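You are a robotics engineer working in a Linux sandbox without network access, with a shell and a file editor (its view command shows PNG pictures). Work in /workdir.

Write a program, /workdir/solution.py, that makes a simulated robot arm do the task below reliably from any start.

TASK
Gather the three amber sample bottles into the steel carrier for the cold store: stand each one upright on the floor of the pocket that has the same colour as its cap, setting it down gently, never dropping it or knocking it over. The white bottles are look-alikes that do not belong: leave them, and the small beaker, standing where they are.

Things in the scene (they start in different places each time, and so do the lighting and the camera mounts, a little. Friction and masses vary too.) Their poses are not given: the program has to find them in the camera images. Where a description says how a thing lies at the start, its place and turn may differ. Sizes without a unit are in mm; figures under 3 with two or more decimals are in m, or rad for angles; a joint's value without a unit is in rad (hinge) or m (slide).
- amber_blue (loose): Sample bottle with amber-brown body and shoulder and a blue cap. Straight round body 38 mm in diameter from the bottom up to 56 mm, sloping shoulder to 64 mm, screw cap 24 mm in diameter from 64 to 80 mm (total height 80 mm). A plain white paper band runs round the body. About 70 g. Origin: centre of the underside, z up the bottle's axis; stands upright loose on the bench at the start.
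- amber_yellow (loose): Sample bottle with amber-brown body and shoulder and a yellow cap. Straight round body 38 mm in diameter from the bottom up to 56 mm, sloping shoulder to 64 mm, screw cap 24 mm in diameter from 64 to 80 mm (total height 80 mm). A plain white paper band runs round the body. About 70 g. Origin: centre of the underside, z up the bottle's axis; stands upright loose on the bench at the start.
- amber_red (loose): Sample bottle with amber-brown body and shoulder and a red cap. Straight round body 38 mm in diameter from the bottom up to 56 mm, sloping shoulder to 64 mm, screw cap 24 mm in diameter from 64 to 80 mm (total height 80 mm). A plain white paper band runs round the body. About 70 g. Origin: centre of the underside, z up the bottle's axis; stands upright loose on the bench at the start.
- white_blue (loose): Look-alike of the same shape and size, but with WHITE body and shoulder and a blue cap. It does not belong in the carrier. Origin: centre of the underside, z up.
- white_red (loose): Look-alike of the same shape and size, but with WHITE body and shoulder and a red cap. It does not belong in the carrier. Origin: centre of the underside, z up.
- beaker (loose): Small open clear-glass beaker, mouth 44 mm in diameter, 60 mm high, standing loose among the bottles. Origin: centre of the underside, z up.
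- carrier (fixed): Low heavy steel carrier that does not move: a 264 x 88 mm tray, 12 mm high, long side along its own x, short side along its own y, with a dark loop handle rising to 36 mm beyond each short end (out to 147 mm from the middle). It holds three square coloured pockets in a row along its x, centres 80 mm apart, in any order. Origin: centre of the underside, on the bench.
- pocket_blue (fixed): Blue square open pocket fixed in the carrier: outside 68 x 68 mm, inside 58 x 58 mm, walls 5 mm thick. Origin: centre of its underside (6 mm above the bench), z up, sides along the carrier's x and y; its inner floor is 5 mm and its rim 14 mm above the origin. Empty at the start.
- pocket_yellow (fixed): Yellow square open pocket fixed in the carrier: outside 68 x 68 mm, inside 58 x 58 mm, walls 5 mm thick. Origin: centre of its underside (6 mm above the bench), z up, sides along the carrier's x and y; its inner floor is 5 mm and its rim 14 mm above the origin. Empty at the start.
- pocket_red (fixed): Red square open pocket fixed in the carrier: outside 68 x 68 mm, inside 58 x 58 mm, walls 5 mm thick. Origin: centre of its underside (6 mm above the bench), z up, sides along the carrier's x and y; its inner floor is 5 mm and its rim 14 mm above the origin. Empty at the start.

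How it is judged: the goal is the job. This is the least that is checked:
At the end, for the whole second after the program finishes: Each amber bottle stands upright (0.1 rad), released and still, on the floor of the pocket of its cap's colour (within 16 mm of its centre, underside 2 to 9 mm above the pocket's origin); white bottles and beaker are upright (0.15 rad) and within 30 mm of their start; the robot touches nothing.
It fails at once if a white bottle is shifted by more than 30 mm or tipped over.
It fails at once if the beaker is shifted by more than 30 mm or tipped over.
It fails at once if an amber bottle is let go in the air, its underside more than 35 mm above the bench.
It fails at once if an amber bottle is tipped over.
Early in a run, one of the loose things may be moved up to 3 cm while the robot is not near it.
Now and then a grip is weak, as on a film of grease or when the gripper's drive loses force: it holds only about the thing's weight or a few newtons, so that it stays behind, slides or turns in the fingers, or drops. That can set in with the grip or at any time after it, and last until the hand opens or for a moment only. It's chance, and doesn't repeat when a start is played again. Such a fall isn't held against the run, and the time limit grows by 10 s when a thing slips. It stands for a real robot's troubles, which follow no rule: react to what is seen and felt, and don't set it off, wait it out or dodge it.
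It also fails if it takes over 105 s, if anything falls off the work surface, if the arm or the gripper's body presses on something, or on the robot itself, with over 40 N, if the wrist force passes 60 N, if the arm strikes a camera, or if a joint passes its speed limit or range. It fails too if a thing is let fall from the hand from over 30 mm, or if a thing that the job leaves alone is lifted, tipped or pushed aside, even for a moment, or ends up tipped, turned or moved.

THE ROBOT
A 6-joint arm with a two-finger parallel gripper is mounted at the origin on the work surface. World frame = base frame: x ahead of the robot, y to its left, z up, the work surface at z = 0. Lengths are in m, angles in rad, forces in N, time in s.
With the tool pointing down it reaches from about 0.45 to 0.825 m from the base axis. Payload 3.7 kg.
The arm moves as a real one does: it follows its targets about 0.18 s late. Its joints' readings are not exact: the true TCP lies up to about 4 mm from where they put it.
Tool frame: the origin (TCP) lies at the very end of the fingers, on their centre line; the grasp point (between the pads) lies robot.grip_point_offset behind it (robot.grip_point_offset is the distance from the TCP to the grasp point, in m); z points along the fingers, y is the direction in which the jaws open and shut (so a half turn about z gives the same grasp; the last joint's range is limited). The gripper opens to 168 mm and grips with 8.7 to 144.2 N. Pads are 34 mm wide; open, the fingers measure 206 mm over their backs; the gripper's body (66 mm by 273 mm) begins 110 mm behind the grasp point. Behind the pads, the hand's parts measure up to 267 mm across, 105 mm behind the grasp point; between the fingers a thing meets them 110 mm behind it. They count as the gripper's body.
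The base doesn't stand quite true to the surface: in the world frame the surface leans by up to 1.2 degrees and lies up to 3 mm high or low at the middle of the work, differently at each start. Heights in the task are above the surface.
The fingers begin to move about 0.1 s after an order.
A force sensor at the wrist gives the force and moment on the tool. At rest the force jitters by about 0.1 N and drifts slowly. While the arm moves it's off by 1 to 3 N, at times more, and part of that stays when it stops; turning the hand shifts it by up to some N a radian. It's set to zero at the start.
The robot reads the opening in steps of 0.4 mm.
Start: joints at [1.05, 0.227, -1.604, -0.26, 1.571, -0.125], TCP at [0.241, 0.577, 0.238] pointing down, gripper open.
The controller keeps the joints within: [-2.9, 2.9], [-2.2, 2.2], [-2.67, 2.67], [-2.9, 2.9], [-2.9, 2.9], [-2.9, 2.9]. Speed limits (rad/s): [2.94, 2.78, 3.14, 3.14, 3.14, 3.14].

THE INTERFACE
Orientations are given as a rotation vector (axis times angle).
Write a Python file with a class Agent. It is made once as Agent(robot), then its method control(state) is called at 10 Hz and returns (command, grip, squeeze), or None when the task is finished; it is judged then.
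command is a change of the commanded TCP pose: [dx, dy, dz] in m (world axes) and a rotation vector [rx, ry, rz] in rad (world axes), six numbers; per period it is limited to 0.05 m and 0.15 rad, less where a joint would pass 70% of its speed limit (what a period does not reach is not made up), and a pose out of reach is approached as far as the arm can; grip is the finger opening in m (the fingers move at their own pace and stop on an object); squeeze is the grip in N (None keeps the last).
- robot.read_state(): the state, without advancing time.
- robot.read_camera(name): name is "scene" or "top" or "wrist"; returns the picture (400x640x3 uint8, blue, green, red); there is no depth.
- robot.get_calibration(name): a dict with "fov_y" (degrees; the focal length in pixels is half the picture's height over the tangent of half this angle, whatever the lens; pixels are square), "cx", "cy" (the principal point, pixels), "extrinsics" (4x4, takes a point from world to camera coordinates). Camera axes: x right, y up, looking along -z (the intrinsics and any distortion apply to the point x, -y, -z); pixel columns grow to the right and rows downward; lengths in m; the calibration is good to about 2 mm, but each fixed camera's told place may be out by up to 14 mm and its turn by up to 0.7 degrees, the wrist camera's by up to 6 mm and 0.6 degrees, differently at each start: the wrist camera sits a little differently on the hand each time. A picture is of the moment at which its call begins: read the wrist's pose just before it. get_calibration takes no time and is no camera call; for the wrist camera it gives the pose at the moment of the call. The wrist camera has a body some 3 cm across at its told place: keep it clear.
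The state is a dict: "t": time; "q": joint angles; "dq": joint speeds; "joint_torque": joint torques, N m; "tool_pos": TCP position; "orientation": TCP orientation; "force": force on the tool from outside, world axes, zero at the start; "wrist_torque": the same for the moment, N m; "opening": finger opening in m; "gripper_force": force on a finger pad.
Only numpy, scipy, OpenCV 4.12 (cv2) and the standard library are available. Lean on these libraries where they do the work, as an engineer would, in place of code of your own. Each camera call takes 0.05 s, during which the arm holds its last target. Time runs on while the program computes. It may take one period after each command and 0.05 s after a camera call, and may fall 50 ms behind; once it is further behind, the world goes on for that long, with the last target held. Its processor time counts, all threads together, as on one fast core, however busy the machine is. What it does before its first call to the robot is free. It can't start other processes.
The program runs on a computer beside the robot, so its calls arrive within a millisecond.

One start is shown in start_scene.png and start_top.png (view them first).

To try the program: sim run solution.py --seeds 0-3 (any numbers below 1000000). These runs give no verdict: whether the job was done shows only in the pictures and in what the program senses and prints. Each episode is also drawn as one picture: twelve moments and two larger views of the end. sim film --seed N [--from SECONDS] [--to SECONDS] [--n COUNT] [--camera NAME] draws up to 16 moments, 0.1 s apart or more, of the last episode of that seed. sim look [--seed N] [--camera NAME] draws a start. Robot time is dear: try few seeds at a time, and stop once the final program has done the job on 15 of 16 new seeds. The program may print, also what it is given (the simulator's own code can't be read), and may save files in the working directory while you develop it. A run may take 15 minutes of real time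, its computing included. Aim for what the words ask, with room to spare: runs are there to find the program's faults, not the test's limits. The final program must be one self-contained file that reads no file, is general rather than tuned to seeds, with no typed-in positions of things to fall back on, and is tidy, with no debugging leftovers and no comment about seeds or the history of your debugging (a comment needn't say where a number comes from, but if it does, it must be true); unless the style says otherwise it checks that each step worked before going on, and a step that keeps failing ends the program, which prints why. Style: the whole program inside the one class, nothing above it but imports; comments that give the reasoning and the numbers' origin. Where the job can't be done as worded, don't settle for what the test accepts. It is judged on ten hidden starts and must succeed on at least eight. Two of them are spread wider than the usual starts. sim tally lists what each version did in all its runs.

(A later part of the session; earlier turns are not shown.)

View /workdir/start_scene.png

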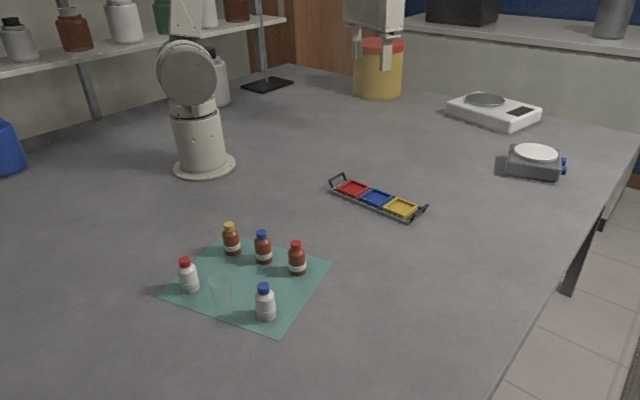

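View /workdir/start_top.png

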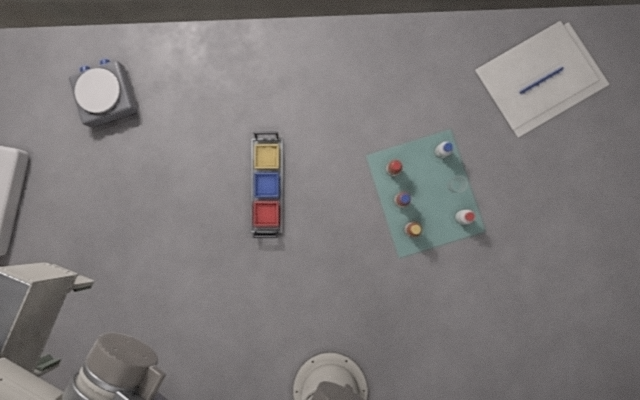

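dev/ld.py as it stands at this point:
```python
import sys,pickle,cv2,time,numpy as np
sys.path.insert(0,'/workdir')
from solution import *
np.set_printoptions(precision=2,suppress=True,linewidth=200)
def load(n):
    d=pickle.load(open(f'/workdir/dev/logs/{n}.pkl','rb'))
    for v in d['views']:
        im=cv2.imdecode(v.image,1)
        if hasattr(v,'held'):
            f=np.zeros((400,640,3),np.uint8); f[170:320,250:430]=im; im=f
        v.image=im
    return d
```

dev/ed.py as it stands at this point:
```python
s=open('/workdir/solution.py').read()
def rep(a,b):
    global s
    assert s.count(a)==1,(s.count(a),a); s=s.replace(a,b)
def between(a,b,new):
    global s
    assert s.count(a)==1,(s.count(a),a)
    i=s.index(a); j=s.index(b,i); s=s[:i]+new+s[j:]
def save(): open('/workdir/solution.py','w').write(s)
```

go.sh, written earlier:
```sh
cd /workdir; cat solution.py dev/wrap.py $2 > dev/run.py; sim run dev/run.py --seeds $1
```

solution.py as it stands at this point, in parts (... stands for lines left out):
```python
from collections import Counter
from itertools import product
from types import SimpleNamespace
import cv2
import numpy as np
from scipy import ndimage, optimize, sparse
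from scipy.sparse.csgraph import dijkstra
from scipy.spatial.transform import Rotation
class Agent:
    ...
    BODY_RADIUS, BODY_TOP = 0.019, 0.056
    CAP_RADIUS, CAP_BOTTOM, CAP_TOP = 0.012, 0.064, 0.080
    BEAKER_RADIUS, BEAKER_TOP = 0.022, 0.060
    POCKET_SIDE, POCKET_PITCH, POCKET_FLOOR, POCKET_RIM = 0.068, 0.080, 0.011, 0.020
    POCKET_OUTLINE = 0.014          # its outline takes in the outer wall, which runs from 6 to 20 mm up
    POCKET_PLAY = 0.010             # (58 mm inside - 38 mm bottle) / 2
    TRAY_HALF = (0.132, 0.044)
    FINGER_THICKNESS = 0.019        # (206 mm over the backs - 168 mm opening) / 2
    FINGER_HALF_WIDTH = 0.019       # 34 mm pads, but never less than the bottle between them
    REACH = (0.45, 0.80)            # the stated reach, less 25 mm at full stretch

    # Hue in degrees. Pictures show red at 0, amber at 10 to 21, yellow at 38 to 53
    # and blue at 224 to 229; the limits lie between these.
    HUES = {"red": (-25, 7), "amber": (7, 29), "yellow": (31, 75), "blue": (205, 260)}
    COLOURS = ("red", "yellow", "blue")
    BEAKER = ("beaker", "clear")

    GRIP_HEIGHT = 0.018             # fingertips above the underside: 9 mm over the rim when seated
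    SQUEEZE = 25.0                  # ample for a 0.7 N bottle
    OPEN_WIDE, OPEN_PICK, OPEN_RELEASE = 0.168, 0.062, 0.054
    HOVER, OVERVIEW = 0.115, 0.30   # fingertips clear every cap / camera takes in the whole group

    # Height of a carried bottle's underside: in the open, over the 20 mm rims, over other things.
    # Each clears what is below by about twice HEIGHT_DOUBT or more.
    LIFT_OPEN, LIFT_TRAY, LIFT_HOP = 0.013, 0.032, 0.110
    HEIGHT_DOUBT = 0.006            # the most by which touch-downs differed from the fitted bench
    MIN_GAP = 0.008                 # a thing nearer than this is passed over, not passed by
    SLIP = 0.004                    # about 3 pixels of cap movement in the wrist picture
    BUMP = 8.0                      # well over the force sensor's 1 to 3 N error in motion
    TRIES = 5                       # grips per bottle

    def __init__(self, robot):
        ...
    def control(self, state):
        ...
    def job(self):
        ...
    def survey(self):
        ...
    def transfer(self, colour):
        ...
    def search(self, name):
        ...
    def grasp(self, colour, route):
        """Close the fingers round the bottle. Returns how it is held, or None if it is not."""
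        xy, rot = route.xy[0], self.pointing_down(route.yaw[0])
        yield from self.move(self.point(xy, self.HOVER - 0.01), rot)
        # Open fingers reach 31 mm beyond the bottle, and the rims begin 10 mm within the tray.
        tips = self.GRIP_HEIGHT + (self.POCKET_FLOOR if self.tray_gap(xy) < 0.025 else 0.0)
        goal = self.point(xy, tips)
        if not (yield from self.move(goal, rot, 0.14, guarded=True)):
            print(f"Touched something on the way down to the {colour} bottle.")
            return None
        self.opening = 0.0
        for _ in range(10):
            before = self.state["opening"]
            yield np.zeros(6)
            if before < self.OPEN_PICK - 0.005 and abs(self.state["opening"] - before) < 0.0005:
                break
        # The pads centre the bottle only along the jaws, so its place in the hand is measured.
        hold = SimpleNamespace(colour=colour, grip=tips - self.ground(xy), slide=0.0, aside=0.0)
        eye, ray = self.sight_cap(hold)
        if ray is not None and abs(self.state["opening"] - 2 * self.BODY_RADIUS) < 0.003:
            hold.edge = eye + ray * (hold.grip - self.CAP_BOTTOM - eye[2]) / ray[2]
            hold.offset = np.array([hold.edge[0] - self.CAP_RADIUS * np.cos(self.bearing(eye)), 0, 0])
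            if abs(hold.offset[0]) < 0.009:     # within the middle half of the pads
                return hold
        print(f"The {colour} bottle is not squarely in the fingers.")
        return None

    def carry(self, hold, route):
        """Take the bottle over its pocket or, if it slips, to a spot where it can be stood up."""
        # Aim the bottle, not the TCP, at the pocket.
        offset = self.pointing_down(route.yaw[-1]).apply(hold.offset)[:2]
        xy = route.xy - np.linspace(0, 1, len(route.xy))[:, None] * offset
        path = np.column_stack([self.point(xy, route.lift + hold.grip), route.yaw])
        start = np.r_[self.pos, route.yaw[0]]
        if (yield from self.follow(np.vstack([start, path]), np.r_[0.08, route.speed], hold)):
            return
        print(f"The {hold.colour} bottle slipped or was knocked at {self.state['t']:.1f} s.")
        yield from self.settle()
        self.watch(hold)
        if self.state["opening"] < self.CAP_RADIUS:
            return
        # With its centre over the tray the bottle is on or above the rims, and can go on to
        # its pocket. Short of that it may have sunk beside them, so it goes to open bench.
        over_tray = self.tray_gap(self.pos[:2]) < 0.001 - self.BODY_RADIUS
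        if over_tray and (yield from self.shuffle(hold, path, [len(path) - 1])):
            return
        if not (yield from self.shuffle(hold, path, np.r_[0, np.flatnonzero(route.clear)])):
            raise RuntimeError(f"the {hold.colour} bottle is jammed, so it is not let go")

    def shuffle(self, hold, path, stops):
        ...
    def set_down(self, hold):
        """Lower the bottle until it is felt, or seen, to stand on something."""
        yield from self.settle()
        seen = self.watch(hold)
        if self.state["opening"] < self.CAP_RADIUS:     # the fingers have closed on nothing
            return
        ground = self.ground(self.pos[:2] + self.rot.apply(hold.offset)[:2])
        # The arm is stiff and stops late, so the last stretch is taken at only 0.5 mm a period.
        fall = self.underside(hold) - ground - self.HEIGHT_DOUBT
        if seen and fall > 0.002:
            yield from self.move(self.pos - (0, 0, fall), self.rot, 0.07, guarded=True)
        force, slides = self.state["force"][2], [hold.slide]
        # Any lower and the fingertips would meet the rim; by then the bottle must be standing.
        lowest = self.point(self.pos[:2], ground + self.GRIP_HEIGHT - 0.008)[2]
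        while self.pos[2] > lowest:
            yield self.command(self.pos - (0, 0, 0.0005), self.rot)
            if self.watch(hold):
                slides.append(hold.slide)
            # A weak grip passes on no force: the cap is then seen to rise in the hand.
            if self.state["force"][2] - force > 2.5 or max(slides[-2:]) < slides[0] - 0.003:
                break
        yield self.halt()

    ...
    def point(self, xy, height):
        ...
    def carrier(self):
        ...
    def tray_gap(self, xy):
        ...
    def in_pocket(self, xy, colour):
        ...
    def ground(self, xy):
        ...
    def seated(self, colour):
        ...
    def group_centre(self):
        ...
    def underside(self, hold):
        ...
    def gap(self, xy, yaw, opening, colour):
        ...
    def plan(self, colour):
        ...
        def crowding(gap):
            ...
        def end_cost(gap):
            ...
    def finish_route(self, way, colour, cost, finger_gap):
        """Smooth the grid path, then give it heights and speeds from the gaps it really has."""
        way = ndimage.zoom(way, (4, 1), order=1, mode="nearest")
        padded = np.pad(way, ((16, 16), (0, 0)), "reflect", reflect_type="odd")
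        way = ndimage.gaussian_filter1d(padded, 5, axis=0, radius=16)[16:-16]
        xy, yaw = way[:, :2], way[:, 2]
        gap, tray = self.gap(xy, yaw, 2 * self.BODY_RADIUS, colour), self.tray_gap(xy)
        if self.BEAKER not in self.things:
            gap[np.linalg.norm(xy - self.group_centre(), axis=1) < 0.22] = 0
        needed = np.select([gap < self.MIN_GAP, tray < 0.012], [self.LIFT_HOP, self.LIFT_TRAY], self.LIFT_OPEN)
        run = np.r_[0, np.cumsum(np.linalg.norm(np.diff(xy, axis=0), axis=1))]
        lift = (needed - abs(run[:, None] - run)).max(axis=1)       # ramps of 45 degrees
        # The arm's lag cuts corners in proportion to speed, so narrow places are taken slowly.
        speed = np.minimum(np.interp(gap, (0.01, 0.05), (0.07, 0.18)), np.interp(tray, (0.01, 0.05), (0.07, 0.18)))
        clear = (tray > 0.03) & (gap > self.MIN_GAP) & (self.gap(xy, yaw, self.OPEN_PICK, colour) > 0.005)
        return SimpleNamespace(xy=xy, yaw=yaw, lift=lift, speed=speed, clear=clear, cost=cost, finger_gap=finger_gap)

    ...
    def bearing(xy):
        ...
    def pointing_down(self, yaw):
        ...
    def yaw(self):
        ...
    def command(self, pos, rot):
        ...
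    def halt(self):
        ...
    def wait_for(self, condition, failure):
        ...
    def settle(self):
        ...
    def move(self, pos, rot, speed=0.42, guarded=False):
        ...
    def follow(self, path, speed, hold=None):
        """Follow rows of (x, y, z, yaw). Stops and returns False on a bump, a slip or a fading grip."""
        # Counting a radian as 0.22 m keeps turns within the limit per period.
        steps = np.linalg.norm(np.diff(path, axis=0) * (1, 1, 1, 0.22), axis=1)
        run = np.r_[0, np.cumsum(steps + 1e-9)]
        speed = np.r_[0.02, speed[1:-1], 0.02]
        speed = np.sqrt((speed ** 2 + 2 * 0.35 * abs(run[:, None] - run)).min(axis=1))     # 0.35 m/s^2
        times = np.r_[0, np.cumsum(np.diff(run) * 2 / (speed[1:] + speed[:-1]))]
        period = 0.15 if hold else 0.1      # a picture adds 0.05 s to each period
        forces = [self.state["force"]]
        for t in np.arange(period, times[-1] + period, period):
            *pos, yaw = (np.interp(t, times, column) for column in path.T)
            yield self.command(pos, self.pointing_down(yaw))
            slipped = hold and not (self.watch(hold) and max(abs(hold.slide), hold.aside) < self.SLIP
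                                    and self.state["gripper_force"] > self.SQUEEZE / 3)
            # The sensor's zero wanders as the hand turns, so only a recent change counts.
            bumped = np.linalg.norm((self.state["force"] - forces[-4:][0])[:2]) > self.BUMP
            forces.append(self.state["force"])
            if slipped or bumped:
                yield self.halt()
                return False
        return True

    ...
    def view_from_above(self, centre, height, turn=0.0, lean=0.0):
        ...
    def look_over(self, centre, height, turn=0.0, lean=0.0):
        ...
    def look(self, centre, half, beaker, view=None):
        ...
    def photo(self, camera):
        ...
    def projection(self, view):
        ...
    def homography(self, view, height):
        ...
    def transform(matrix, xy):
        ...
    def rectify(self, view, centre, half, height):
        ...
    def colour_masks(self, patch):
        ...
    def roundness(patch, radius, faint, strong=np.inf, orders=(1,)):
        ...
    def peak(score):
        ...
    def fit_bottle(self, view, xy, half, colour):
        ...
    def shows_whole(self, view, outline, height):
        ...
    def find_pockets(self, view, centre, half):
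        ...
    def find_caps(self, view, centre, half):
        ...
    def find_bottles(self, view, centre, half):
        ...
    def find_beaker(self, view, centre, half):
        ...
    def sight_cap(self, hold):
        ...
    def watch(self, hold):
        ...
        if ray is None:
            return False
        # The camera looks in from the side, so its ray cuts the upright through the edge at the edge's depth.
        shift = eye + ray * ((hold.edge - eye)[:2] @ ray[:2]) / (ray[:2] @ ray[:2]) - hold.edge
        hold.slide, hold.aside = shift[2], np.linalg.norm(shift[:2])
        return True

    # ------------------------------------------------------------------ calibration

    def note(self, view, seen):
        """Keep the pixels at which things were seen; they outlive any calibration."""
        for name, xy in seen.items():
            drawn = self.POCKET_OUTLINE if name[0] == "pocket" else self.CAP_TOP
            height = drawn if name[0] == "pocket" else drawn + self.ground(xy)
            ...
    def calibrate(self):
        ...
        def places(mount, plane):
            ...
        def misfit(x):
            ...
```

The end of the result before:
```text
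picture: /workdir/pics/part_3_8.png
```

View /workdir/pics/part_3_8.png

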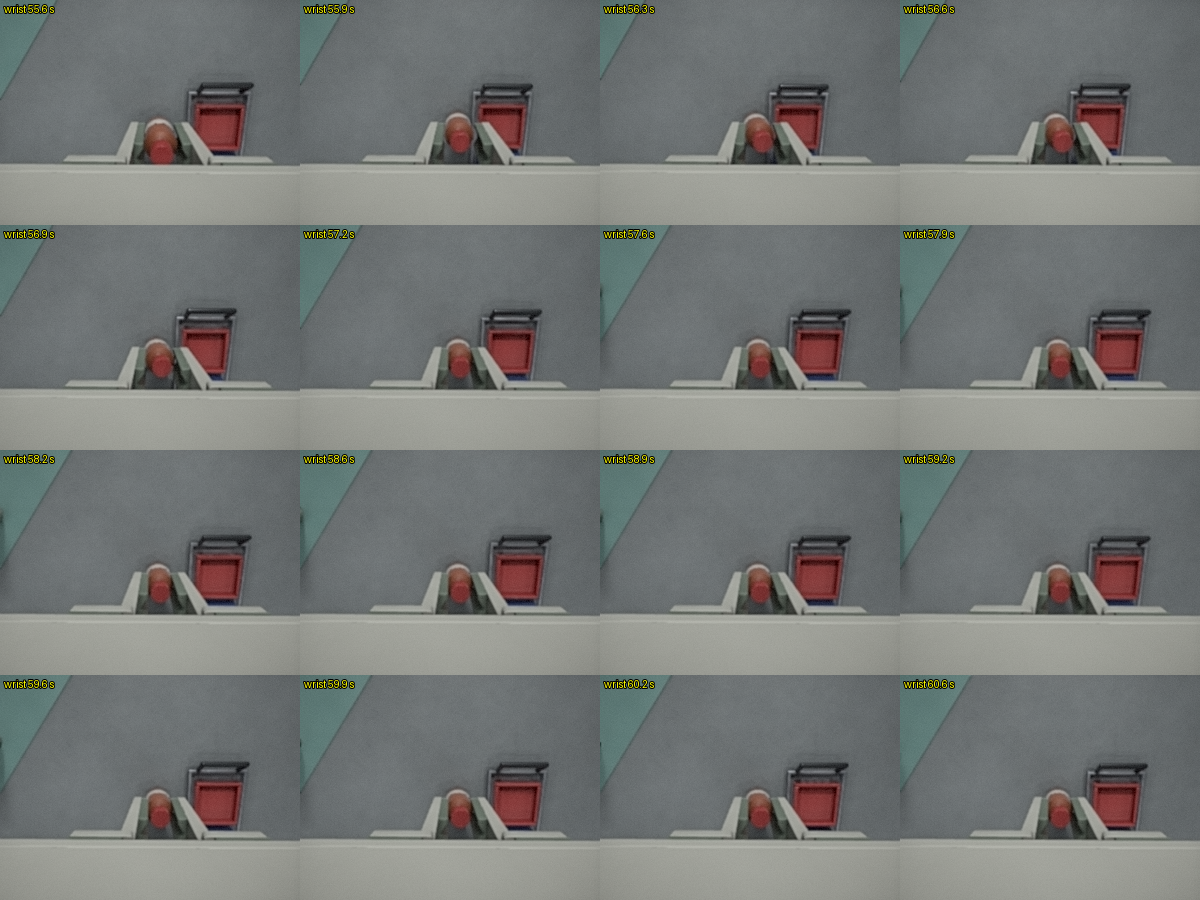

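```bash
cd /workdir; cat > dev/touch.py <<'E'

_B3=Agent
class Agent(_B3):
    def survey(s):
        yield from super().survey()
        c,ax=s.carrier(); n=ax[1]*np.sign(ax[1]@(c-s.group_centre())); xy=c+0.12*n; xy*=max(1,.5/np.linalg.norm(xy))
        r=s.pointing_down(s.bearing(xy)); s.opening=0.01
        yield from s.move(s.point(xy,.15),r); yield from s.move(s.point(xy,.008),r,0.2); f=s.state['force'][2]
        while s.state['force'][2]-f<2.5: yield s.command(s.pos-(0,0,.0005),r)
        print('bench touched at height %.1f'%(1e3*(s.state['tool_pos'][2]-s.point(xy,0)[2])),s.mount*1e3)
        yield from s.move(s.point(xy,.15),r)
    def control(s,st):
        r=super().control(st)
        if r and s._ev and any('INJECT' in e for e in s._ev[-2:]) and s.opening<.04:
            print('%.2f'%st['t'],st['tool_pos']*1e3,s.pos[2].round(4),st['force'],'%.1f %.0f %.3f'%(st['opening']*1e3,st['gripper_force'],abs(st['dq']).max()),s._w[-1:])
        return r
E
(cat dev/inj.py dev/touch.py; echo "PLAN=['cM',None,'cM']")>dev/i.py; sh dev/go.sh 8 dev/i.py
```

```text
seed 8: ran (86.63 s, 0.68 s of it while the program computed)
  peaks (forces smoothed over 0.04 s; joint_speed as a share of its limit): {'wrist_N': 39.77, 'joint_speed': 0.45}
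  printed:
    bench touched at height -0.5 [ 1.  -1.7  0.7 -1.7 -2.1  0.5]
    The blue bottle slipped or was knocked at 25.0 s.
    inject cM 50.5
    50.49 [ 529.6 -172.2   43.9] 0.0504 [-0.2  1.4 -0.3] 37.4 25 0.193 ['-0.4']
    50.64 [ 533.7 -181.9   50.5] 0.0503 [-0.6  1.5 -0.6] 37.4 25 0.143 ['-0.4']
    50.79 [ 536.7 -191.6   51.7] 0.0517 [-0.   2.2  0.2] 39.3 0 0.142 ['23.6']
    The red bottle slipped or was knocked at 50.9 s.
    50.94 [ 542.  -195.9   51.8] 0.0517 [-8.7 24.  35.4] 35.5 27 0.044 ['23.6']
    51.04 [ 540.6 -195.2   52. ] 0.0517 [-2.8  7.8 11. ] 35.2 25 0.115 ['23.6']
    51.14 [ 538.1 -193.8   52.1] 0.0517 [-0.5  1.9  0.8] 35.2 25 0.046 ['23.6']
    51.24 [ 537.4 -192.5   52.1] 0.0517 [0.1 1.3 1.7] 35.2 25 0.018 ['26.3']
    51.39 [ 536.9 -191.8   52. ] 0.0517 [0.2 1.  2.8] 35.2 25 0.028 ['26.3']
    51.49 [ 536.  -190.3   52. ] 0.0517 [-0.1  0.2  3.7] 35.2 25 0.068 ['26.3']
    51.59 [ 534.7 -187.1   52.1] 0.0517 [-0.6  0.9  2.4] 35.2 25 0.082 ['26.3']
    51.69 [ 533.5 -183.3   52.1] 0.0517 [-0.3  2.1  1.5] 35.2 25 0.081 ['26.3']
    51.79 [ 532.4 -179.4   52.1] 0.0517 [-0.7  0.3  1.2] 35.2 25 0.081 ['26.3']
    51.89 [ 531.3 -175.6   52.2] 0.0517 [0.  1.6 2.1] 35.2 25 0.079 ['26.3']
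    51.99 [ 530.1 -171.8   52.2] 0.0517 [-0.9  1.4  1. ] 35.2 25 0.079 ['26.3']
    52.09 [ 528.9 -168.1   52.2] 0.0517 [0.1 1.1 0.8] 35.2 25 0.077 ['26.3']
    52.19 [ 527.8 -164.4   52.2] 0.0517 [-0.4  0.9  0.6] 35.2 25 0.068 []
    52.29 [ 527.  -161.5   52.2] 0.0517 [-1.   1.9  0.2] 35.2 25 0.039 []
    52.39 [ 526.7 -160.2   52.3] 0.0512 [-0.7  2.   0.1] 35.2 25 0.012 ['26.3']
    52.54 [ 526.6 -160.    52.2] 0.0507 [-0.6  1.3  0.7] 35.2 25 0.006 ['26.5']
    52.69 [ 526.7 -160.1   52.2] 0.0502 [-0.7  1.7  0.4] 35.2 25 0.009 ['26.5']
    52.84 [ 527.  -160.    52.1] 0.0521 [-1.2  3.1  4.9] 35.2 25 0.016 ['26.6']
    Done: the three amber bottles stand in their pockets.
    log 03326
    final {'red': array([-3.1, -1.6]), 'yellow': array([-0.4, -0.1]), 'blue': array([-0.9, -0.4])}
seed 8 drawn, picture: /workdir/pics/film_27_8.png
1 run
```

```bash
cd /workdir; python3 -c "
import cv2,numpy as np
im=cv2.imread('pics/part_3_8.png')
T=[im[r*225+75:r*225+175,c*300+105:c*300+260] for r in range(4) for c in range(4)]
cv2.imwrite('m.png',cv2.resize(np.vstack([np.hstack(T[k:k+4]) for k in range(0,16,4)]),None,fx=3,fy=3,interpolation=cv2.INTER_CUBIC))"; sed 's/| mount.*//' dev/logs/03326.txt | head -14; cd dev; python3 -c "
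from ld import *
for s in load('03326')['states']:
    if 24<s['t']<27.5: print('%.2f'%s['t'],s['tool_pos']*1e3,s['force'],s['opening'],'%.1f'%s['gripper_force'])"
```

View /workdir/m.png

```text
9.5 look 4 ab:0.0 ar:0.0 ay:0.0 bc:0.0 wb:0.0 wr:0.0 
11.6 look 5 ab:1.2 ar:0.7 ay:1.9 bc:2.3 wb:1.2 wr:1.9 
13.0 look 6 ab:0.1 ar:0.9 ay:1.3 bc:0.7 wb:0.3 wr:0.3 
22.4 look 7 ab:2.5 ar:0.8 
22.4 grasp blue cost 0.76 fgap 59 maxlift 32 mingap 57 yaw -28..17 r 0.49..0.64
24.7  held [-0.9] 0.037399999999999996 25.000082356855273
25.3  carried -0.0 0.5
27.1  down 0.6 0.6 0.7 0.4 0.0 -0.6 -1.0 -1.7 -2.2 -2.6 -3.0 | underside -0.3 [-0.6  3.   0.1]
28.5 look 22 ab:1.0 ar:0.1 
29.1 look 23 ab:0.1 ar:0.1 
29.1 grasp blue cost 0.76 fgap 59 maxlift 32 mingap 57 yaw -28..17 r 0.49..0.64
31.4  held [-0.9] 0.037399999999999996 24.999779113568366
36.5  carried -0.0 -0.0 0.1 -0.1 -0.1 0.0 0.1 0.1 0.1 0.2 0.1 -0.1 -0.1 -0.0 0.1 0.2 0.3 0.2 0.3 0.4 0.4 0.2 0.1 -0.1 -0.2 -0.1 -0.1 -0.1 -0.1 -0.2 -0.3 -0.3 -0.2 -0.3
39.2  down -0.3 -0.1 -0.1 -0.1 -0.1 -0.1 -0.1 -0.0 -0.1 -0.1 -0.1 -0.3 | underside 12.4 [-2.3  3.   9.3]
24.06 [632.97  62.87  19.67] [ 0.03  2.57 -1.27] 0.062084 0.0
24.16 [633.57  62.86  18.8 ] [-0.13  2.56 -0.27] 0.062084 0.0
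24.26 [634.15  62.85  19.15] [-0.38  3.24 -0.17] 0.062084 0.0
24.36 [634.3   62.85  19.2 ] [-0.35  3.31 -0.05] 0.062084 0.0
24.46 [634.04  62.83  18.76] [ 0.16  2.71 -0.1 ] 0.05236 0.0
24.56 [633.83  62.81  18.36] [ 0.17  3.07 -0.12] 0.037399999999999996 4.0
24.66 [633.91  62.8   18.35] [-0.45  2.94  2.83] 0.037399999999999996 25.0
24.81 [633.72  62.8   18.3 ] [0.32 2.89 0.5 ] 0.037399999999999996 5.3
24.96 [632.81  62.83  22.46] [-0.23  3.37  0.34] 0.037399999999999996 3.6
25.06 [634.3   62.96  23.46] [0.43 3.08 1.67] 0.037399999999999996 3.6
25.16 [633.69  63.13  20.19] [ 0.16  3.13 -0.36] 0.037399999999999996 3.6
25.26 [633.16  63.18  18.23] [0.29 3.44 0.13] 0.037399999999999996 3.6
25.41 [633.48  63.17  18.31] [-0.41  2.77 -0.31] 0.037399999999999996 3.6
25.56 [633.73  63.16  18.5 ] [-0.52  2.9  -0.25] 0.037399999999999996 3.6
25.71 [634.05  63.15  18.73] [-0.24  2.99 -0.16] 0.037399999999999996 3.6
25.86 [634.19  63.15  18.41] [-0.28  2.74  0.45] 0.037399999999999996 3.6
26.01 [634.11  63.16  17.67] [-0.07  2.97  0.62] 0.037399999999999996 3.6
26.16 [634.12  63.16  17.12] [-0.64  2.92  0.59] 0.037399999999999996 3.6
26.31 [634.17  63.15  16.65] [-0.2   2.89  0.28] 0.037399999999999996 3.6
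26.46 [634.22  63.14  16.19] [-0.05  2.77  0.65] 0.037399999999999996 3.6
26.61 [634.28  63.15  15.73] [-0.23  2.83  0.11] 0.037399999999999996 3.6
26.76 [634.34  63.15  15.27] [-0.42  3.06  0.3 ] 0.037399999999999996 3.6
26.91 [634.26  63.15  14.72] [-0.51  3.53  0.29] 0.037399999999999996 3.6
27.06 [634.05  63.16  14.11] [-0.61  2.99  0.1 ] 0.037399999999999996 3.6
27.16 [633.9   63.26  14.01] [-0.02  3.04  0.41] 0.037399999999999996 3.6
27.26 [633.37  63.45  13.67] [-0.61  3.13 -0.14] 0.047124 0.0
27.36 [633.75  63.51  14.2 ] [0.34 3.09 0.36] 0.053107999999999995 0.0
27.46 [633.95  63.51  14.84] [ 0.05  2.9  -0.53] 0.053856 0.0
```

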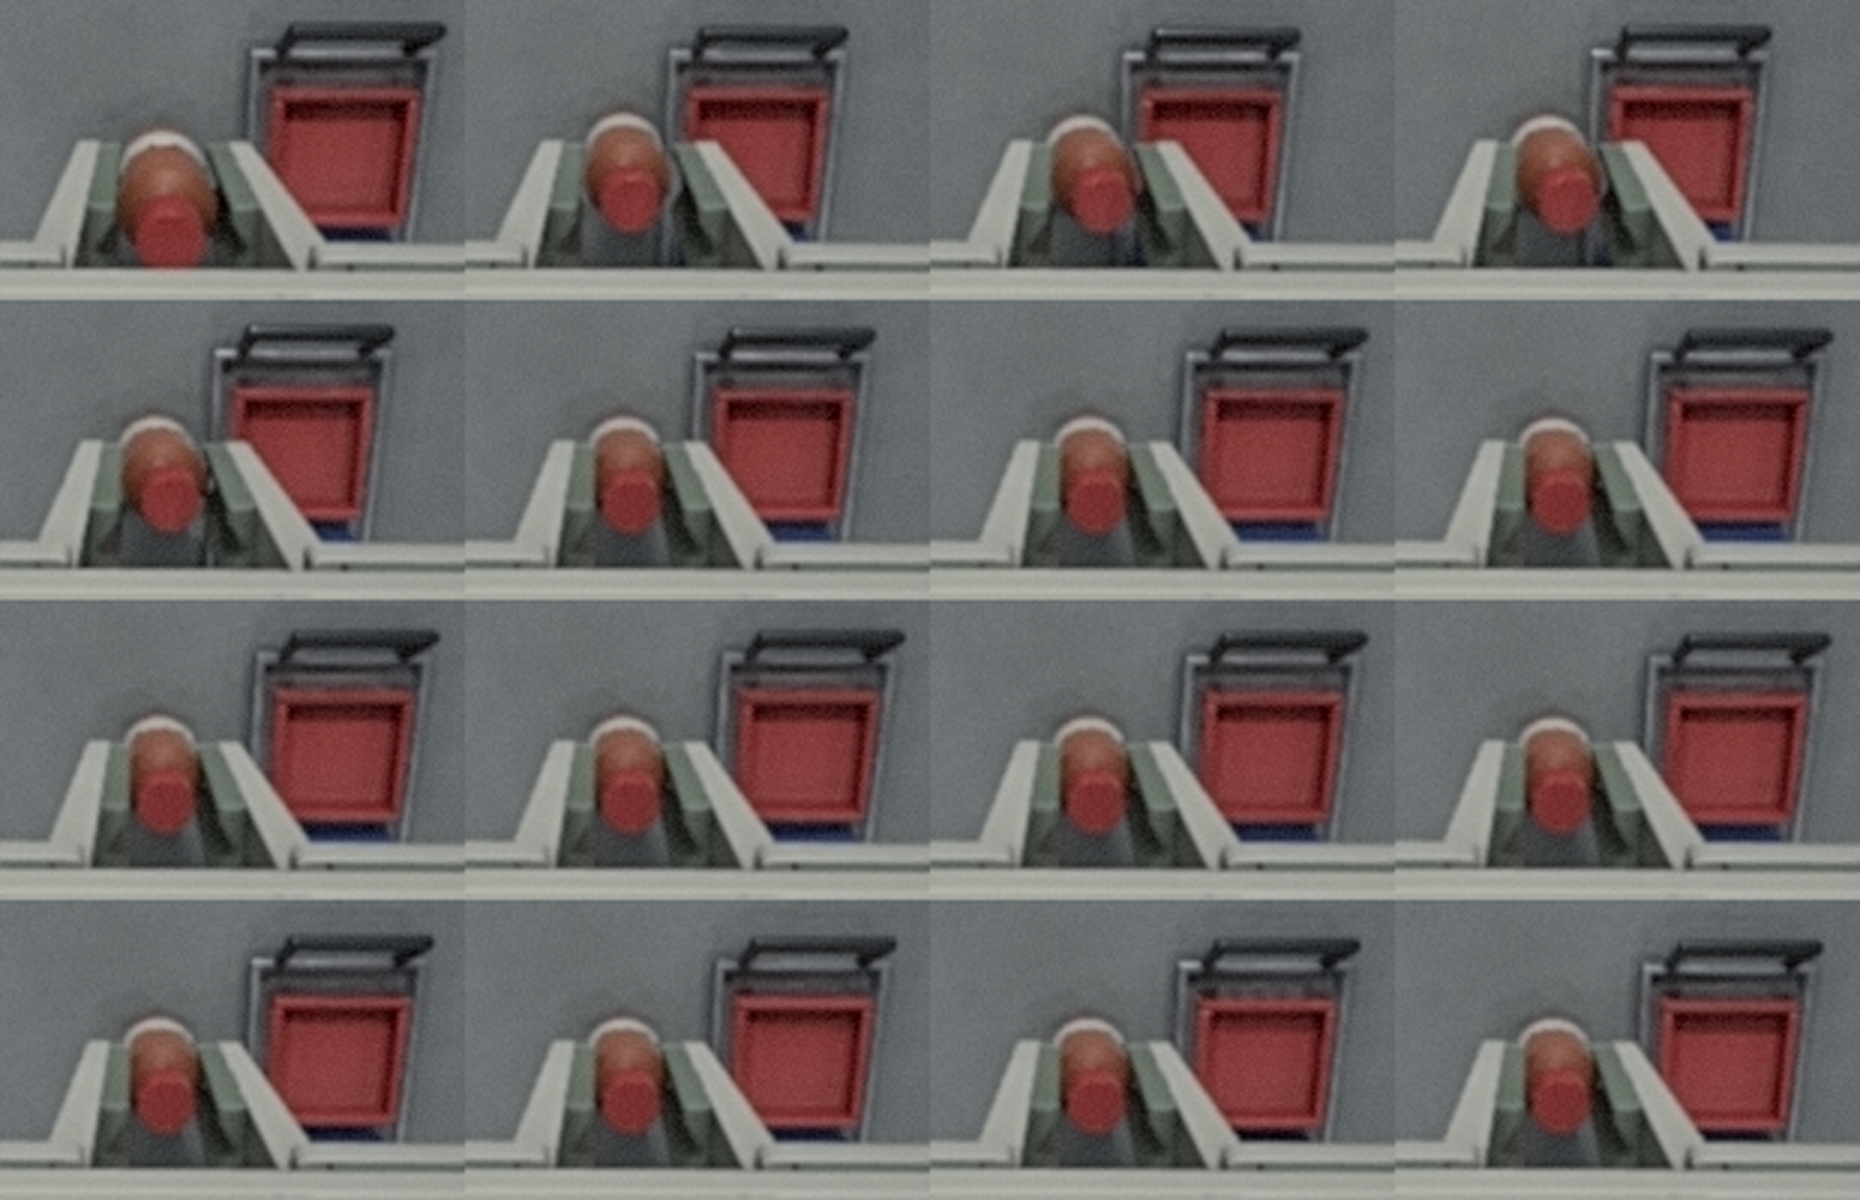

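```bash
cd /workdir/dev; python3 - <<'E'
from ed import *
between("    GRIP_HEIGHT = 0.018","    HOVER, OVERVIEW",'''    GRIP_HEIGHT = 0.016             # fingertips above the underside: 7 mm over the rim when seated
    SQUEEZE = 18.0                  # ample for a 0.7 N bottle, and light enough to yield in a jam
    OPEN_WIDE, OPEN_PICK, OPEN_RELEASE = 0.168, 0.062, 0.054
    SHUT = 0.035                    # any narrower, the pads could wedge on a slipped bottle's shoulder
''')
rep("0.013, 0.032, 0.110","0.013, 0.030, 0.110")
rep("""    # Each clears what is below by about twice HEIGHT_DOUBT or more.
""","""    # Each clears what is below by 10 mm or more. From the first two, a bottle that slides all
    # the way to the bench still has its straight body between the pads.
""")
rep("# the most by which touch-downs differed from the fitted bench","# touch-downs come within this of the fitted bench")
rep("self.opening = 0.0\n","self.opening = self.SHUT\n")
rep("""abs(self.state["opening"] - 2 * self.BODY_RADIUS) < 0.003:""","""abs(self.state["opening"] - 2 * self.BODY_RADIUS) < 0.002:""")
rep("""        self.watch(hold)
        if self.state["opening"] < self.CAP_RADIUS:
            return
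""","""        if self.gone(hold):
            return
""")
rep("""        seen = self.watch(hold)
        if self.state["opening"] < self.CAP_RADIUS:     # the fingers have closed on nothing
            return
""","""        if self.gone(hold):
            return
""")
between("        # The arm is stiff and stops late","            yield from self.move(self.pos - (0, 0, fall)","""        # The arm is stiff and stops late, so the last stretch is taken at only 0.5 mm a period.
        # It is longer after a slip, as 6 mm sideways in the pads looks like 15 mm of slide.
        fall = self.underside(hold) - ground - self.HEIGHT_DOUBT - (0.015 if hold.slipped else 0.0)
        if fall > 0.002:
""")
rep("""        print(f"The {hold.colour} bottle slipped or was knocked at {self.state['t']:.1f} s.")
""","""        print(f"The {hold.colour} bottle slipped, was knocked or is weakly held at {self.state['t']:.1f} s.")
        hold.slipped = True
""")
rep("slide=0.0, aside=0.0)","slide=0.0, aside=0.0, slipped=False)")
rep("""    # ------------------------------------------------------------------ calibration""","""    def gone(self, hold):
        \"\"\"Whether the bottle is neither seen nor felt in the fingers.\"\"\"
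        return not self.watch(hold) and self.state["gripper_force"] < 0.5

    # ------------------------------------------------------------------ calibration""")
rep("self.SQUEEZE / 3","self.SQUEEZE / 2")
rep("""        # Open fingers reach 31 mm beyond the bottle, and the rims begin 10 mm within the tray.
        tips = self.GRIP_HEIGHT + (self.POCKET_FLOOR if self.tray_gap(xy) < 0.025 else 0.0)
""","""        # Open fingers reach 31 mm beyond the bottle; if that is over the tray they stay above its rims.
        tips = self.GRIP_HEIGHT + (self.POCKET_FLOOR if self.tray_gap(xy) < 0.031 else 0.0)
""")
rep("clear = (tray > 0.03)","clear = (tray > 0.035)")
save()
E
cd ..; rm dev/logs/*.txt; (cat dev/inj.py; echo "PLAN=['cM',None,'cM',None,'dP']")>dev/i.py; sh dev/go.sh 8,9 dev/i.py; tail -n 70 dev/logs/?????.txt | sed 's/| mount.*//' | grep -v look | sed 's/carried.*\(.\{40\}\)$/carried..\1/'
```

```text
seed 8: ran (98.0 s, 1.0 s of it while the program computed)
  peaks (forces smoothed over 0.04 s; joint_speed as a share of its limit): {'wrist_N': 56.56, 'joint_speed': 0.45}
  printed:
    inject cM 20.2
    The blue bottle slipped, was knocked or is weakly held at 20.7 s.
    inject cM 47.2
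    The red bottle slipped, was knocked or is weakly held at 47.6 s.
    inject dP 75.7
    The yellow bottle slipped, was knocked or is weakly held at 76.1 s.
    Done: the three amber bottles stand in their pockets.
    log 03326
    final {'red': array([-3.1, -1.6]), 'yellow': array([-0.6,  0. ]), 'blue': array([-1.1, -0.5])}
seed 9: ran (86.13 s, 1.07 s of it while the program computed)
  peaks (forces smoothed over 0.04 s; joint_speed as a share of its limit): {'wrist_N': 18.37, 'joint_speed': 0.44}
  printed:
    inject cM 20.4
    The red bottle slipped, was knocked or is weakly held at 20.8 s.
    inject cM 50.0
    The blue bottle slipped, was knocked or is weakly held at 50.4 s.
    inject dP 78.6
    The yellow bottle slipped, was knocked or is weakly held at 79.1 s.
    Done: the three amber bottles stand in their pockets.
    log 23353
    final {'red': array([-2. , -0.5]), 'yellow': array([-1.8,  0.2]), 'blue': array([-0.3, -1. ])}
seed 8 drawn, picture: /workdir/pics/film_29_8.png
seed 9 drawn, picture: /workdir/pics/film_29_9.png
2 run
==> dev/logs/03326.txt <==
14.8 grasp blue cost 0.76 fgap 59 maxlift 30 mingap 57 yaw -28..17 r 0.49..0.64
17.1  held [-1.] 0.037399999999999996 18.00058768771123
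20.2 INJECT cM tray 18
24.9  carried..-0.0 0.1 -0.0 -0.0 0.2 0.1 0.1 14.7 17.5
25.9  down 18.3 18.4 18.4 18.4 | underside 7.8 [-2.   3.7  7.9]
28.7 grasp blue cost 0.40 fgap 84 maxlift 30 mingap 88 yaw 17..17 r 0.49..0.55
31.1  held [-1.3] 0.037399999999999996 18.00217067822814
33.1  carried...1 -0.0 -0.0 -0.1 -0.1 -0.1 0.0 0.0 -0.0
35.8  down -0.1 0.0 0.0 0.1 0.0 0.0 0.0 0.0 0.0 0.1 0.0 0.0 -0.1 | underside 12.2 [-2.4  2.9 10.4]
41.1 grasp red cost 0.84 fgap 57 maxlift 30 mingap 30 yaw -28..17 r 0.54..0.71
43.6  held [-1.5] 0.037399999999999996 17.999761775135994
47.2 INJECT cM tray 17
49.1  carried.. -0.2 -0.7 -0.4 -0.5 -0.6 -0.5 21.5 24.3
50.0  down 24.8 24.9 24.2 24.5 24.8 | underside 6.4 [-2.4  3.3 12.7]
52.0 grasp red cost 0.38 fgap 39 maxlift 30 mingap 30 yaw 17..17 r 0.54..0.61
54.4  held [-1.7] 0.037399999999999996 17.998671233654022
56.2  carried..0.1 0.0 0.1 -0.0 0.1 0.1 0.1 0.1 0.1 0.1
58.9  down 0.1 -0.0 0.1 -0.0 -0.0 -0.0 -0.0 -0.0 -0.0 -0.0 0.1 -0.0 -0.0 | underside 12.1 [-2.   2.3  7.3]
65.2 grasp yellow cost 1.81 fgap 41 maxlift 30 mingap 30 yaw -74..16 r 0.44..0.74
67.6  held [0.8] 0.037399999999999996 17.99673618748784
75.7 INJECT dP tray 2
81.7  carried..4 -0.5 -0.4 -0.5 -0.4 -0.5 -0.5 12.6 9.1
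82.9  down 2.2 -4.7 -5.5 | underside 28.4 [-0.4  3.1 -0.1]
85.2 grasp yellow cost 0.78 fgap 53 maxlift 30 mingap 30 yaw -13..17 r 0.44..0.50
87.7  held [-0.5] 0.037399999999999996 17.999596148729324
90.4  carried.. -0.4 -0.4 -0.4 -0.5 -0.5 -0.4 -0.5 -0.5
93.3  down -0.4 -0.4 -0.4 -0.4 -0.4 -0.4 -0.4 -0.4 -0.4 -0.4 -0.4 -0.4 -0.6 | underside 12.5 [-2.5  3.4 12.5]

==> dev/logs/23353.txt <==
13.7 grasp red cost 0.95 fgap 50 maxlift 30 mingap 30 yaw -29..16 r 0.63..0.71
16.0  held [-1.6] 0.037399999999999996 17.99941375851631
20.4 INJECT cM tray 9
22.6  carried.. -0.5 -0.6 -0.6 -0.8 -0.3 -0.8 16.4 18.1
27.8  down 12.8 12.4 12.1 13.0 12.9 12.9 12.8 12.8 12.7 12.9 12.7 12.7 12.3 12.8 12.8 12.7 12.2 12.8 12.9 12.7 12.8 12.7 12.7 12.6 12.9 12.7 12.0 12.0 11.7 11.3 10.6 10.1 9.4 9.4 | underside 6.2 [-0.4 -0.9  0.6]
29.8 grasp red cost 0.38 fgap 36 maxlift 30 mingap 30 yaw 16..16 r 0.68..0.69
32.1  held [-2.3] 0.037399999999999996 17.993640988133848
33.8  carried..-0.2 0.0 -0.2 -0.1 -0.1 -0.1 0.5 0.2 0.4
36.7  down 0.5 -0.0 -0.0 -0.0 0.1 0.1 0.1 -0.1 -0.0 -0.2 0.1 0.1 -0.1 | underside 12.5 [-2.6 -1.2  7.1]
42.8 grasp blue cost 0.99 fgap 48 maxlift 30 mingap 42 yaw -29..16 r 0.60..0.67
45.2  held [-0.7] 0.037399999999999996 18.000444509088993
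50.0 INJECT cM tray 12
52.0  carried.. -0.6 -0.7 -0.7 -0.6 -0.7 -0.6 14.5 15.7
56.2  down 15.7 15.6 15.6 15.7 15.6 15.6 15.7 15.6 15.6 15.6 15.6 15.6 15.7 15.6 15.6 15.6 15.6 15.8 15.6 15.6 15.7 15.6 15.7 15.6 15.6 15.7 16.1 | underside 3.7 [-2.1 -1.1  8.7]
58.3 grasp blue cost 0.33 fgap 61 maxlift 30 mingap 43 yaw 16..16 r 0.61..0.61
60.7  held [-0.6] 0.037399999999999996 17.991918995976448
62.5  carried.. -0.1 -0.1 -0.1 -0.1 -0.1 -0.1 -0.1 -0.1
65.2  down 0.0 0.0 0.0 0.0 0.0 0.1 -0.0 0.1 0.1 0.0 0.1 0.1 | underside 12.3 [-2.7 -1.8  8.8]
70.9 grasp yellow cost 1.10 fgap 47 maxlift 30 mingap 30 yaw -44..16 r 0.52..0.62
73.4  held [-0.1] 0.037399999999999996 17.996388897299767
78.6 INJECT dP tray -6
80.4  carried.. -0.9 -0.8 -0.7 -0.7 -0.7 -0.7 10.1 10.5
82.1  down 20.3 20.1 20.0 19.5 18.8 17.8 17.8 17.5 17.3 16.5 | underside 11.2 [-0.9 -0.9 -0.4]
```

```bash
cd /workdir/dev; python3 -c "
from ld import *
d=load('03326'); S=d['states']; F=np.array([np.linalg.norm(s['force']) for s in S]); print([(round(S[i]['t'],2),round(F[i])) for i in np.flatnonzero(F>16)])
for s in S:
    if 20.1<s['t']<25 or 47.1<s['t']<48.2 or 75.6<s['t']<83: print('%.2f'%s['t'],s['tool_pos']*1e3,s['force'],'%.1f %.1f %.3f'%(s['opening']*1e3,s['gripper_force'],abs(s['dq']).max()),'tray')
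a=Agent(None); a.things=d['things']; print(a.carrier())"; grep look logs/03326.txt | sed 's/| mount.*//'
```

```text
[(47.63, 42), (75.97, 52), (76.12, 57), (76.22, 58), (76.33, 16)]
20.25 [ 453.48 -195.06   41.8 ] [ 0.    2.19 -0.91] 37.4 18.0 0.414 tray
20.40 [ 453.38 -195.78   42.51] [-0.44  1.24 -0.58] 37.4 18.0 0.404 tray
20.55 [ 453.53 -196.67   43.41] [-1.24  2.25 -0.04] 39.3 0.0 0.392 tray
20.70 [ 453.65 -197.51   44.27] [-0.36  1.96 -0.77] 37.4 18.0 0.203 tray
20.80 [ 453.72 -197.56   44.45] [-0.81  1.95 -0.76] 37.4 18.0 0.073 tray
20.90 [ 453.77 -197.36   44.43] [-0.53  2.25 -0.57] 37.4 18.0 0.027 tray
21.00 [ 453.77 -196.99   44.33] [-0.99  1.96 -0.63] 37.4 18.0 0.009 tray
21.15 [ 453.8  -196.66   44.26] [-0.97  1.92 -0.67] 37.4 18.0 0.008 tray
21.25 [ 453.85 -196.59   44.28] [-0.64  1.67 -0.79] 37.4 18.0 0.102 tray
21.35 [ 453.9  -196.51   44.28] [-0.73  2.44 -1.14] 37.4 18.0 0.125 tray
21.45 [ 453.88 -196.38   44.14] [-0.71  2.3  -0.95] 37.4 18.0 0.134 tray
21.55 [ 453.81 -196.28   43.95] [-0.73  2.06 -0.91] 37.4 18.0 0.136 tray
21.65 [ 453.77 -196.21   43.82] [-1.    2.15 -1.06] 37.4 18.0 0.138 tray
21.75 [ 453.74 -196.16   43.74] [-0.7   1.98 -0.79] 37.4 18.0 0.137 tray
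21.85 [ 453.73 -196.12   43.68] [-0.93  2.32 -0.62] 37.4 18.0 0.137 tray
21.95 [ 453.71 -196.07   43.62] [-1.04  1.61 -0.52] 37.4 18.0 0.150 tray
22.05 [ 453.78 -196.     43.64] [-0.32  1.84 -0.99] 37.4 18.0 0.170 tray
22.15 [ 453.93 -195.89   43.7 ] [-0.69  1.96 -0.48] 37.4 18.0 0.180 tray
22.25 [ 454.   -195.71   43.7 ] [-0.88  2.43 -0.46] 37.4 18.0 0.184 tray
22.35 [ 454.08 -195.53   43.7 ] [-0.35  2.48 -0.97] 37.4 18.0 0.184 tray
22.45 [ 454.19 -195.36   43.72] [-0.21  2.76 -0.9 ] 37.4 18.0 0.186 tray
22.55 [ 454.31 -195.2    43.76] [-0.72  2.58 -1.34] 37.4 18.0 0.185 tray
22.65 [ 454.43 -195.02   43.82] [-0.35  2.04 -1.07] 37.4 18.0 0.187 tray
22.75 [ 454.63 -194.87   44.01] [-0.7   1.91 -0.75] 37.4 18.0 0.185 tray
22.85 [ 454.82 -194.69   44.18] [-0.62  2.27 -0.9 ] 37.4 18.0 0.186 tray
22.95 [ 454.88 -194.41   44.2 ] [-0.47  2.17 -0.61] 37.4 18.0 0.186 tray
23.05 [ 454.82 -194.04   44.08] [-1.19  2.63 -0.98] 37.4 18.0 0.188 tray
23.15 [ 454.87 -193.69   44.01] [-0.73  2.74 -0.85] 37.4 18.0 0.187 tray
23.25 [ 454.98 -193.34   43.99] [-0.38  2.76 -0.66] 37.4 18.0 0.189 tray
23.35 [ 455.13 -192.97   43.99] [-0.77  2.51 -1.35] 37.4 18.0 0.189 tray
23.45 [ 455.31 -192.56   43.99] [-0.51  2.   -0.84] 37.4 18.0 0.189 tray
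23.55 [ 455.51 -192.1    43.99] [-0.23  1.91 -0.58] 37.4 18.0 0.191 tray
23.65 [ 455.72 -191.58   43.99] [-0.39  2.66 -0.8 ] 37.4 18.0 0.191 tray
23.75 [ 455.97 -190.99   43.99] [-0.02  2.49 -0.75] 37.4 18.0 0.193 tray
23.85 [ 456.26 -190.31   43.99] [-0.73  2.49 -1.42] 37.4 18.0 0.195 tray
23.95 [ 456.63 -189.54   44.02] [-0.57  2.21 -0.49] 37.4 18.0 0.195 tray
24.05 [ 457.37 -188.84   44.18] [-0.28  2.18 -1.07] 37.4 18.0 0.197 tray
24.15 [ 458.1  -187.95   44.18] [-0.68  2.   -0.58] 37.4 18.0 0.198 tray
24.25 [ 458.76 -186.78   44.04] [-0.7   3.13 -1.07] 37.4 18.0 0.198 tray
24.35 [ 459.65 -185.39   43.99] [-0.76  2.76 -1.17] 37.4 18.0 0.198 tray
24.45 [ 460.83 -183.73   43.99] [-0.07  2.53 -0.47] 37.4 18.0 0.192 tray
24.55 [ 462.35 -181.74   43.99] [-0.2   2.3  -0.72] 37.4 18.0 0.183 tray
24.65 [ 464.28 -179.43   43.99] [-0.35  2.34 -1.12] 37.4 18.0 0.164 tray
24.75 [ 466.61 -176.92   43.98] [-1.04  2.72 -1.29] 37.4 18.0 0.142 tray
24.85 [ 469.33 -174.4    43.97] [-0.76  2.94 -0.5 ] 37.4 18.0 0.118 tray
24.95 [ 472.31 -172.06   43.95] [ 0.02  3.28 -0.49] 37.4 18.0 0.090 tray
47.18 [ 529.47 -172.59   40.22] [-0.05  0.87  0.84] 37.4 18.0 0.186 tray
47.33 [ 533.67 -182.34   46.62] [-0.39  1.93  0.15] 37.4 18.0 0.142 tray
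47.48 [ 536.7  -192.06   47.72] [-0.38  1.33  0.6 ] 39.3 0.0 0.141 tray
47.63 [ 541.81 -196.24   47.63] [-7.93 24.16 33.72] 37.0 20.3 0.042 tray
47.73 [ 540.23 -195.67   47.74] [-2.6   6.16  8.59] 37.0 18.4 0.125 tray
47.83 [ 537.91 -194.24   47.98] [-0.36  2.08  0.67] 37.0 17.9 0.049 tray
47.93 [ 537.18 -192.8    47.95] [-0.35  1.88  1.11] 37.0 17.9 0.018 tray
48.08 [ 536.83 -192.18   47.93] [-0.36  1.34  1.19] 37.0 17.9 0.019 tray
48.18 [ 536.16 -191.33   47.92] [0.03 0.58 1.66] 37.0 17.9 0.051 tray
75.67 [ 381.78 -233.24   48.86] [-1.23  2.89 -1.04] 37.4 18.0 0.255 tray
75.83 [ 383.02 -242.33   48.54] [-0.88  2.37 -0.89] 37.4 18.0 0.158 tray
75.97 [ 386.48 -250.53   48.08] [-12.58  33.5   38.11] 39.3 18.3 0.219 tray
76.12 [ 391.47 -256.61   48.49] [-11.43  31.93  45.48] 51.6 20.4 0.040 tray
76.22 [ 390.73 -253.32   48.  ] [-12.32  35.31  44.77] 44.9 20.6 0.112 tray
76.33 [ 388.8  -250.96   48.56] [-3.65 11.08 11.41] 40.0 5.7 0.069 tray
76.42 [ 387.98 -250.64   48.81] [-1.43  7.41  6.62] 39.3 4.4 0.013 tray
76.58 [ 387.49 -250.25   48.48] [-1.47  6.51  6.4 ] 39.3 3.5 0.023 tray
76.67 [ 385.84 -249.57   48.09] [-0.47  2.24  0.51] 39.3 0.5 0.066 tray
76.78 [ 383.93 -247.62   48.07] [-0.8   1.12 -0.17] 39.3 0.1 0.090 tray
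76.88 [ 383.11 -244.05   48.44] [-0.76  1.06 -0.3 ] 39.3 0.1 0.087 tray
76.97 [ 382.67 -240.09   48.73] [-0.91  1.55  0.14] 39.3 0.2 0.101 tray
77.08 [ 382.3  -236.23   48.75] [-0.71  1.7  -1.1 ] 39.3 0.3 0.131 tray
77.17 [ 382.09 -232.85   48.69] [-0.53  1.67 -0.29] 39.3 0.3 0.161 tray
77.28 [ 382.07 -230.06   48.65] [-1.19  1.29 -0.23] 39.3 0.1 0.181 tray
77.38 [ 382.19 -227.87   48.67] [-1.03  1.43 -0.33] 39.3 0.1 0.190 tray
77.47 [ 382.33 -226.08   48.65] [-1.12  0.74 -0.05] 39.3 0.1 0.194 tray
77.58 [ 382.51 -224.62   48.63] [-0.71  1.05  0.17] 39.3 0.1 0.197 tray
77.67 [ 382.71 -223.43   48.63] [-0.51  1.35  0.16] 39.3 0.1 0.197 tray
77.78 [ 382.9  -222.44   48.62] [-0.7   1.42 -0.26] 39.3 0.1 0.194 tray
77.88 [ 383.08 -221.58   48.61] [-0.33  0.86 -0.29] 39.3 0.1 0.193 tray
77.97 [ 383.27 -220.85   48.61] [-0.45  1.62  0.13] 39.3 0.1 0.193 tray
78.08 [ 383.44 -220.21   48.61] [ 0.    1.37 -0.71] 39.3 0.1 0.191 tray
78.17 [ 383.61 -219.65   48.61] [-0.59  1.89 -0.27] 39.3 0.1 0.192 tray
78.28 [ 383.77 -219.16   48.61] [-0.85  0.92  0.07] 39.3 0.1 0.191 tray
78.38 [ 383.92 -218.71   48.61] [-0.63  1.42 -0.56] 39.3 0.1 0.189 tray
78.47 [ 384.06 -218.32   48.61] [-1.52  1.39 -0.02] 39.3 0.1 0.190 tray
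78.58 [ 384.19 -217.96   48.61] [-1.02  1.29 -0.56] 39.3 0.1 0.189 tray
78.67 [ 384.32 -217.62   48.61] [-0.47  1.95  0.06] 39.3 0.1 0.190 tray
78.78 [ 384.45 -217.31   48.62] [-0.37  2.14 -0.27] 39.3 0.1 0.188 tray
78.88 [ 384.57 -217.02   48.62] [-0.6   1.3   0.12] 39.3 0.1 0.187 tray
78.97 [ 384.69 -216.75   48.62] [-0.32  1.6   0.34] 39.3 0.1 0.187 tray
79.08 [ 384.81 -216.48   48.62] [-0.7   1.64  0.94] 39.3 0.1 0.187 tray
79.17 [ 384.93 -216.23   48.62] [-0.7   1.75 -0.  ] 39.3 0.1 0.188 tray
79.28 [ 385.06 -215.97   48.62] [-0.44  2.34  0.39] 39.3 0.1 0.189 tray
79.38 [ 385.17 -215.72   48.61] [-1.    2.09  0.26] 39.3 0.1 0.187 tray
79.47 [ 385.27 -215.51   48.62] [-0.24  2.18 -0.59] 39.3 0.1 0.187 tray
79.58 [ 385.41 -215.25   48.62] [0.19 2.04 0.11] 39.3 0.1 0.187 tray
79.67 [ 385.55 -214.98   48.62] [-0.44  2.23  0.12] 39.3 0.1 0.188 tray
79.78 [ 385.69 -214.71   48.62] [-0.67  1.89  0.31] 39.3 0.1 0.189 tray
79.88 [ 385.86 -214.41   48.62] [-0.62  2.41 -0.19] 39.3 0.1 0.189 tray
79.97 [ 386.03 -214.09   48.62] [-0.18  2.26 -0.04] 39.3 0.1 0.189 tray
80.08 [ 386.22 -213.75   48.62] [0.2  2.55 0.55] 39.3 0.1 0.189 tray
80.17 [ 386.43 -213.37   48.62] [-0.23  2.6  -0.16] 39.3 0.1 0.191 tray
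80.28 [ 386.66 -212.95   48.62] [ 0.21  2.11 -0.19] 39.3 0.1 0.192 tray
80.38 [ 386.92 -212.48   48.62] [-0.56  2.78 -0.52] 39.3 0.1 0.193 tray
80.47 [ 387.2  -211.96   48.62] [-0.83  1.97  0.19] 39.3 0.1 0.194 tray
80.58 [ 387.53 -211.36   48.62] [ 0.17  2.57 -0.79] 39.3 0.1 0.195 tray
80.67 [ 387.9  -210.68   48.62] [-0.57  1.79 -0.72] 39.3 0.1 0.196 tray
80.78 [ 388.33 -209.89   48.62] [-0.1   2.52 -0.29] 39.3 0.1 0.199 tray
80.88 [ 388.82 -208.96   48.62] [-0.51  2.27 -0.64] 39.3 0.1 0.200 tray
80.97 [ 389.4  -207.88   48.62] [ 0.64  2.31 -0.71] 39.3 0.1 0.203 tray
81.08 [ 390.22 -206.68   48.67] [-0.05  2.99 -0.38] 39.3 0.1 0.203 tray
81.17 [ 391.38 -205.32   48.75] [-0.91  2.55 -0.47] 39.3 0.1 0.201 tray
81.28 [ 392.71 -203.62   48.77] [ 0.2   2.32 -0.05] 39.3 0.1 0.197 tray
81.38 [ 394.28 -201.53   48.77] [-0.19  1.77  0.05] 39.3 0.1 0.188 tray
81.47 [ 396.09 -199.05   48.72] [-0.2   3.02 -0.82] 39.3 0.1 0.169 tray
81.58 [ 398.25 -196.34   48.7 ] [-0.42  2.56 -0.43] 39.3 0.1 0.145 tray
81.67 [ 400.4  -193.74   48.65] [0.09 2.96 0.08] 39.3 0.1 0.098 tray
81.78 [ 401.81 -192.     48.57] [ 0.09  2.73 -0.29] 39.3 0.1 0.049 tray
81.88 [ 402.33 -191.4    48.56] [-0.32  2.41  0.02] 39.3 0.1 0.019 tray
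82.03 [ 402.4  -191.34   48.42] [-1.16  2.78 -0.27] 39.3 0.1 0.034 tray
82.12 [ 403.48 -192.11   47.57] [-0.67  2.74  1.16] 39.3 0.0 0.149 tray
82.22 [ 403.18 -191.86   43.88] [0.13 2.68 0.52] 39.3 0.0 0.139 tray
82.33 [ 401.95 -190.93   40.5 ] [-0.53  2.64 -0.92] 39.3 0.1 0.049 tray
82.42 [ 402.15 -191.01   40.28] [-0.01  2.69  0.22] 39.3 0.0 0.023 tray
82.53 [ 402.48 -191.18   40.55] [ 0.1   2.47 -0.21] 39.3 0.0 0.007 tray
82.62 [ 402.52 -191.19   40.59] [ 0.03  2.36 -0.18] 39.3 0.0 0.008 tray
82.78 [ 402.84 -191.42   40.88] [0.14 2.6  0.33] 39.3 0.0 0.015 tray
82.92 [ 402.8  -191.37   40.45] [-0.38  3.12 -0.09] 39.3 0.0 0.006 tray
(array([ 0.48, -0.27]), array([[-0.96, -0.28],
       [ 0.28, -0.96]]))
9.5 look 4 ab:0.0 ar:0.0 ay:0.0 bc:0.0 wb:0.0 wr:0.0 
11.6 look 5 ab:1.2 ar:0.7 ay:1.9 bc:2.3 wb:1.2 wr:1.9 
13.0 look 6 ab:0.1 ar:1.0 ay:1.2 bc:1.2 wb:0.4 wr:0.3 
14.8 look 7 ab:2.6 ar:0.8 
27.1 look 37 ab:2.9 
28.7 look 38 ab:0.2 
37.2 look 66 ab:1.1 
39.5 look 67 ar:0.5 ay:0.1 bc:1.1 wb:0.0 wr:0.1 
41.1 look 68 ar:1.2 
51.3 look 102 ar:4.2 
52.0 look 103 ar:0.2 
60.3 look 130 ar:1.3 
62.6 look 131 ay:0.8 bc:1.0 wb:0.4 wr:0.1 
65.2 look 132 ay:0.8 wr:0.9 
84.2 look 194 ab:0.6 ay:12.4 
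85.2 look 195 ab:0.1 ay:0.7 
94.7 look 228 ab:0.4 ay:0.5 
96.3 look 229 ab:0.4 ar:1.9 ay:0.3
```

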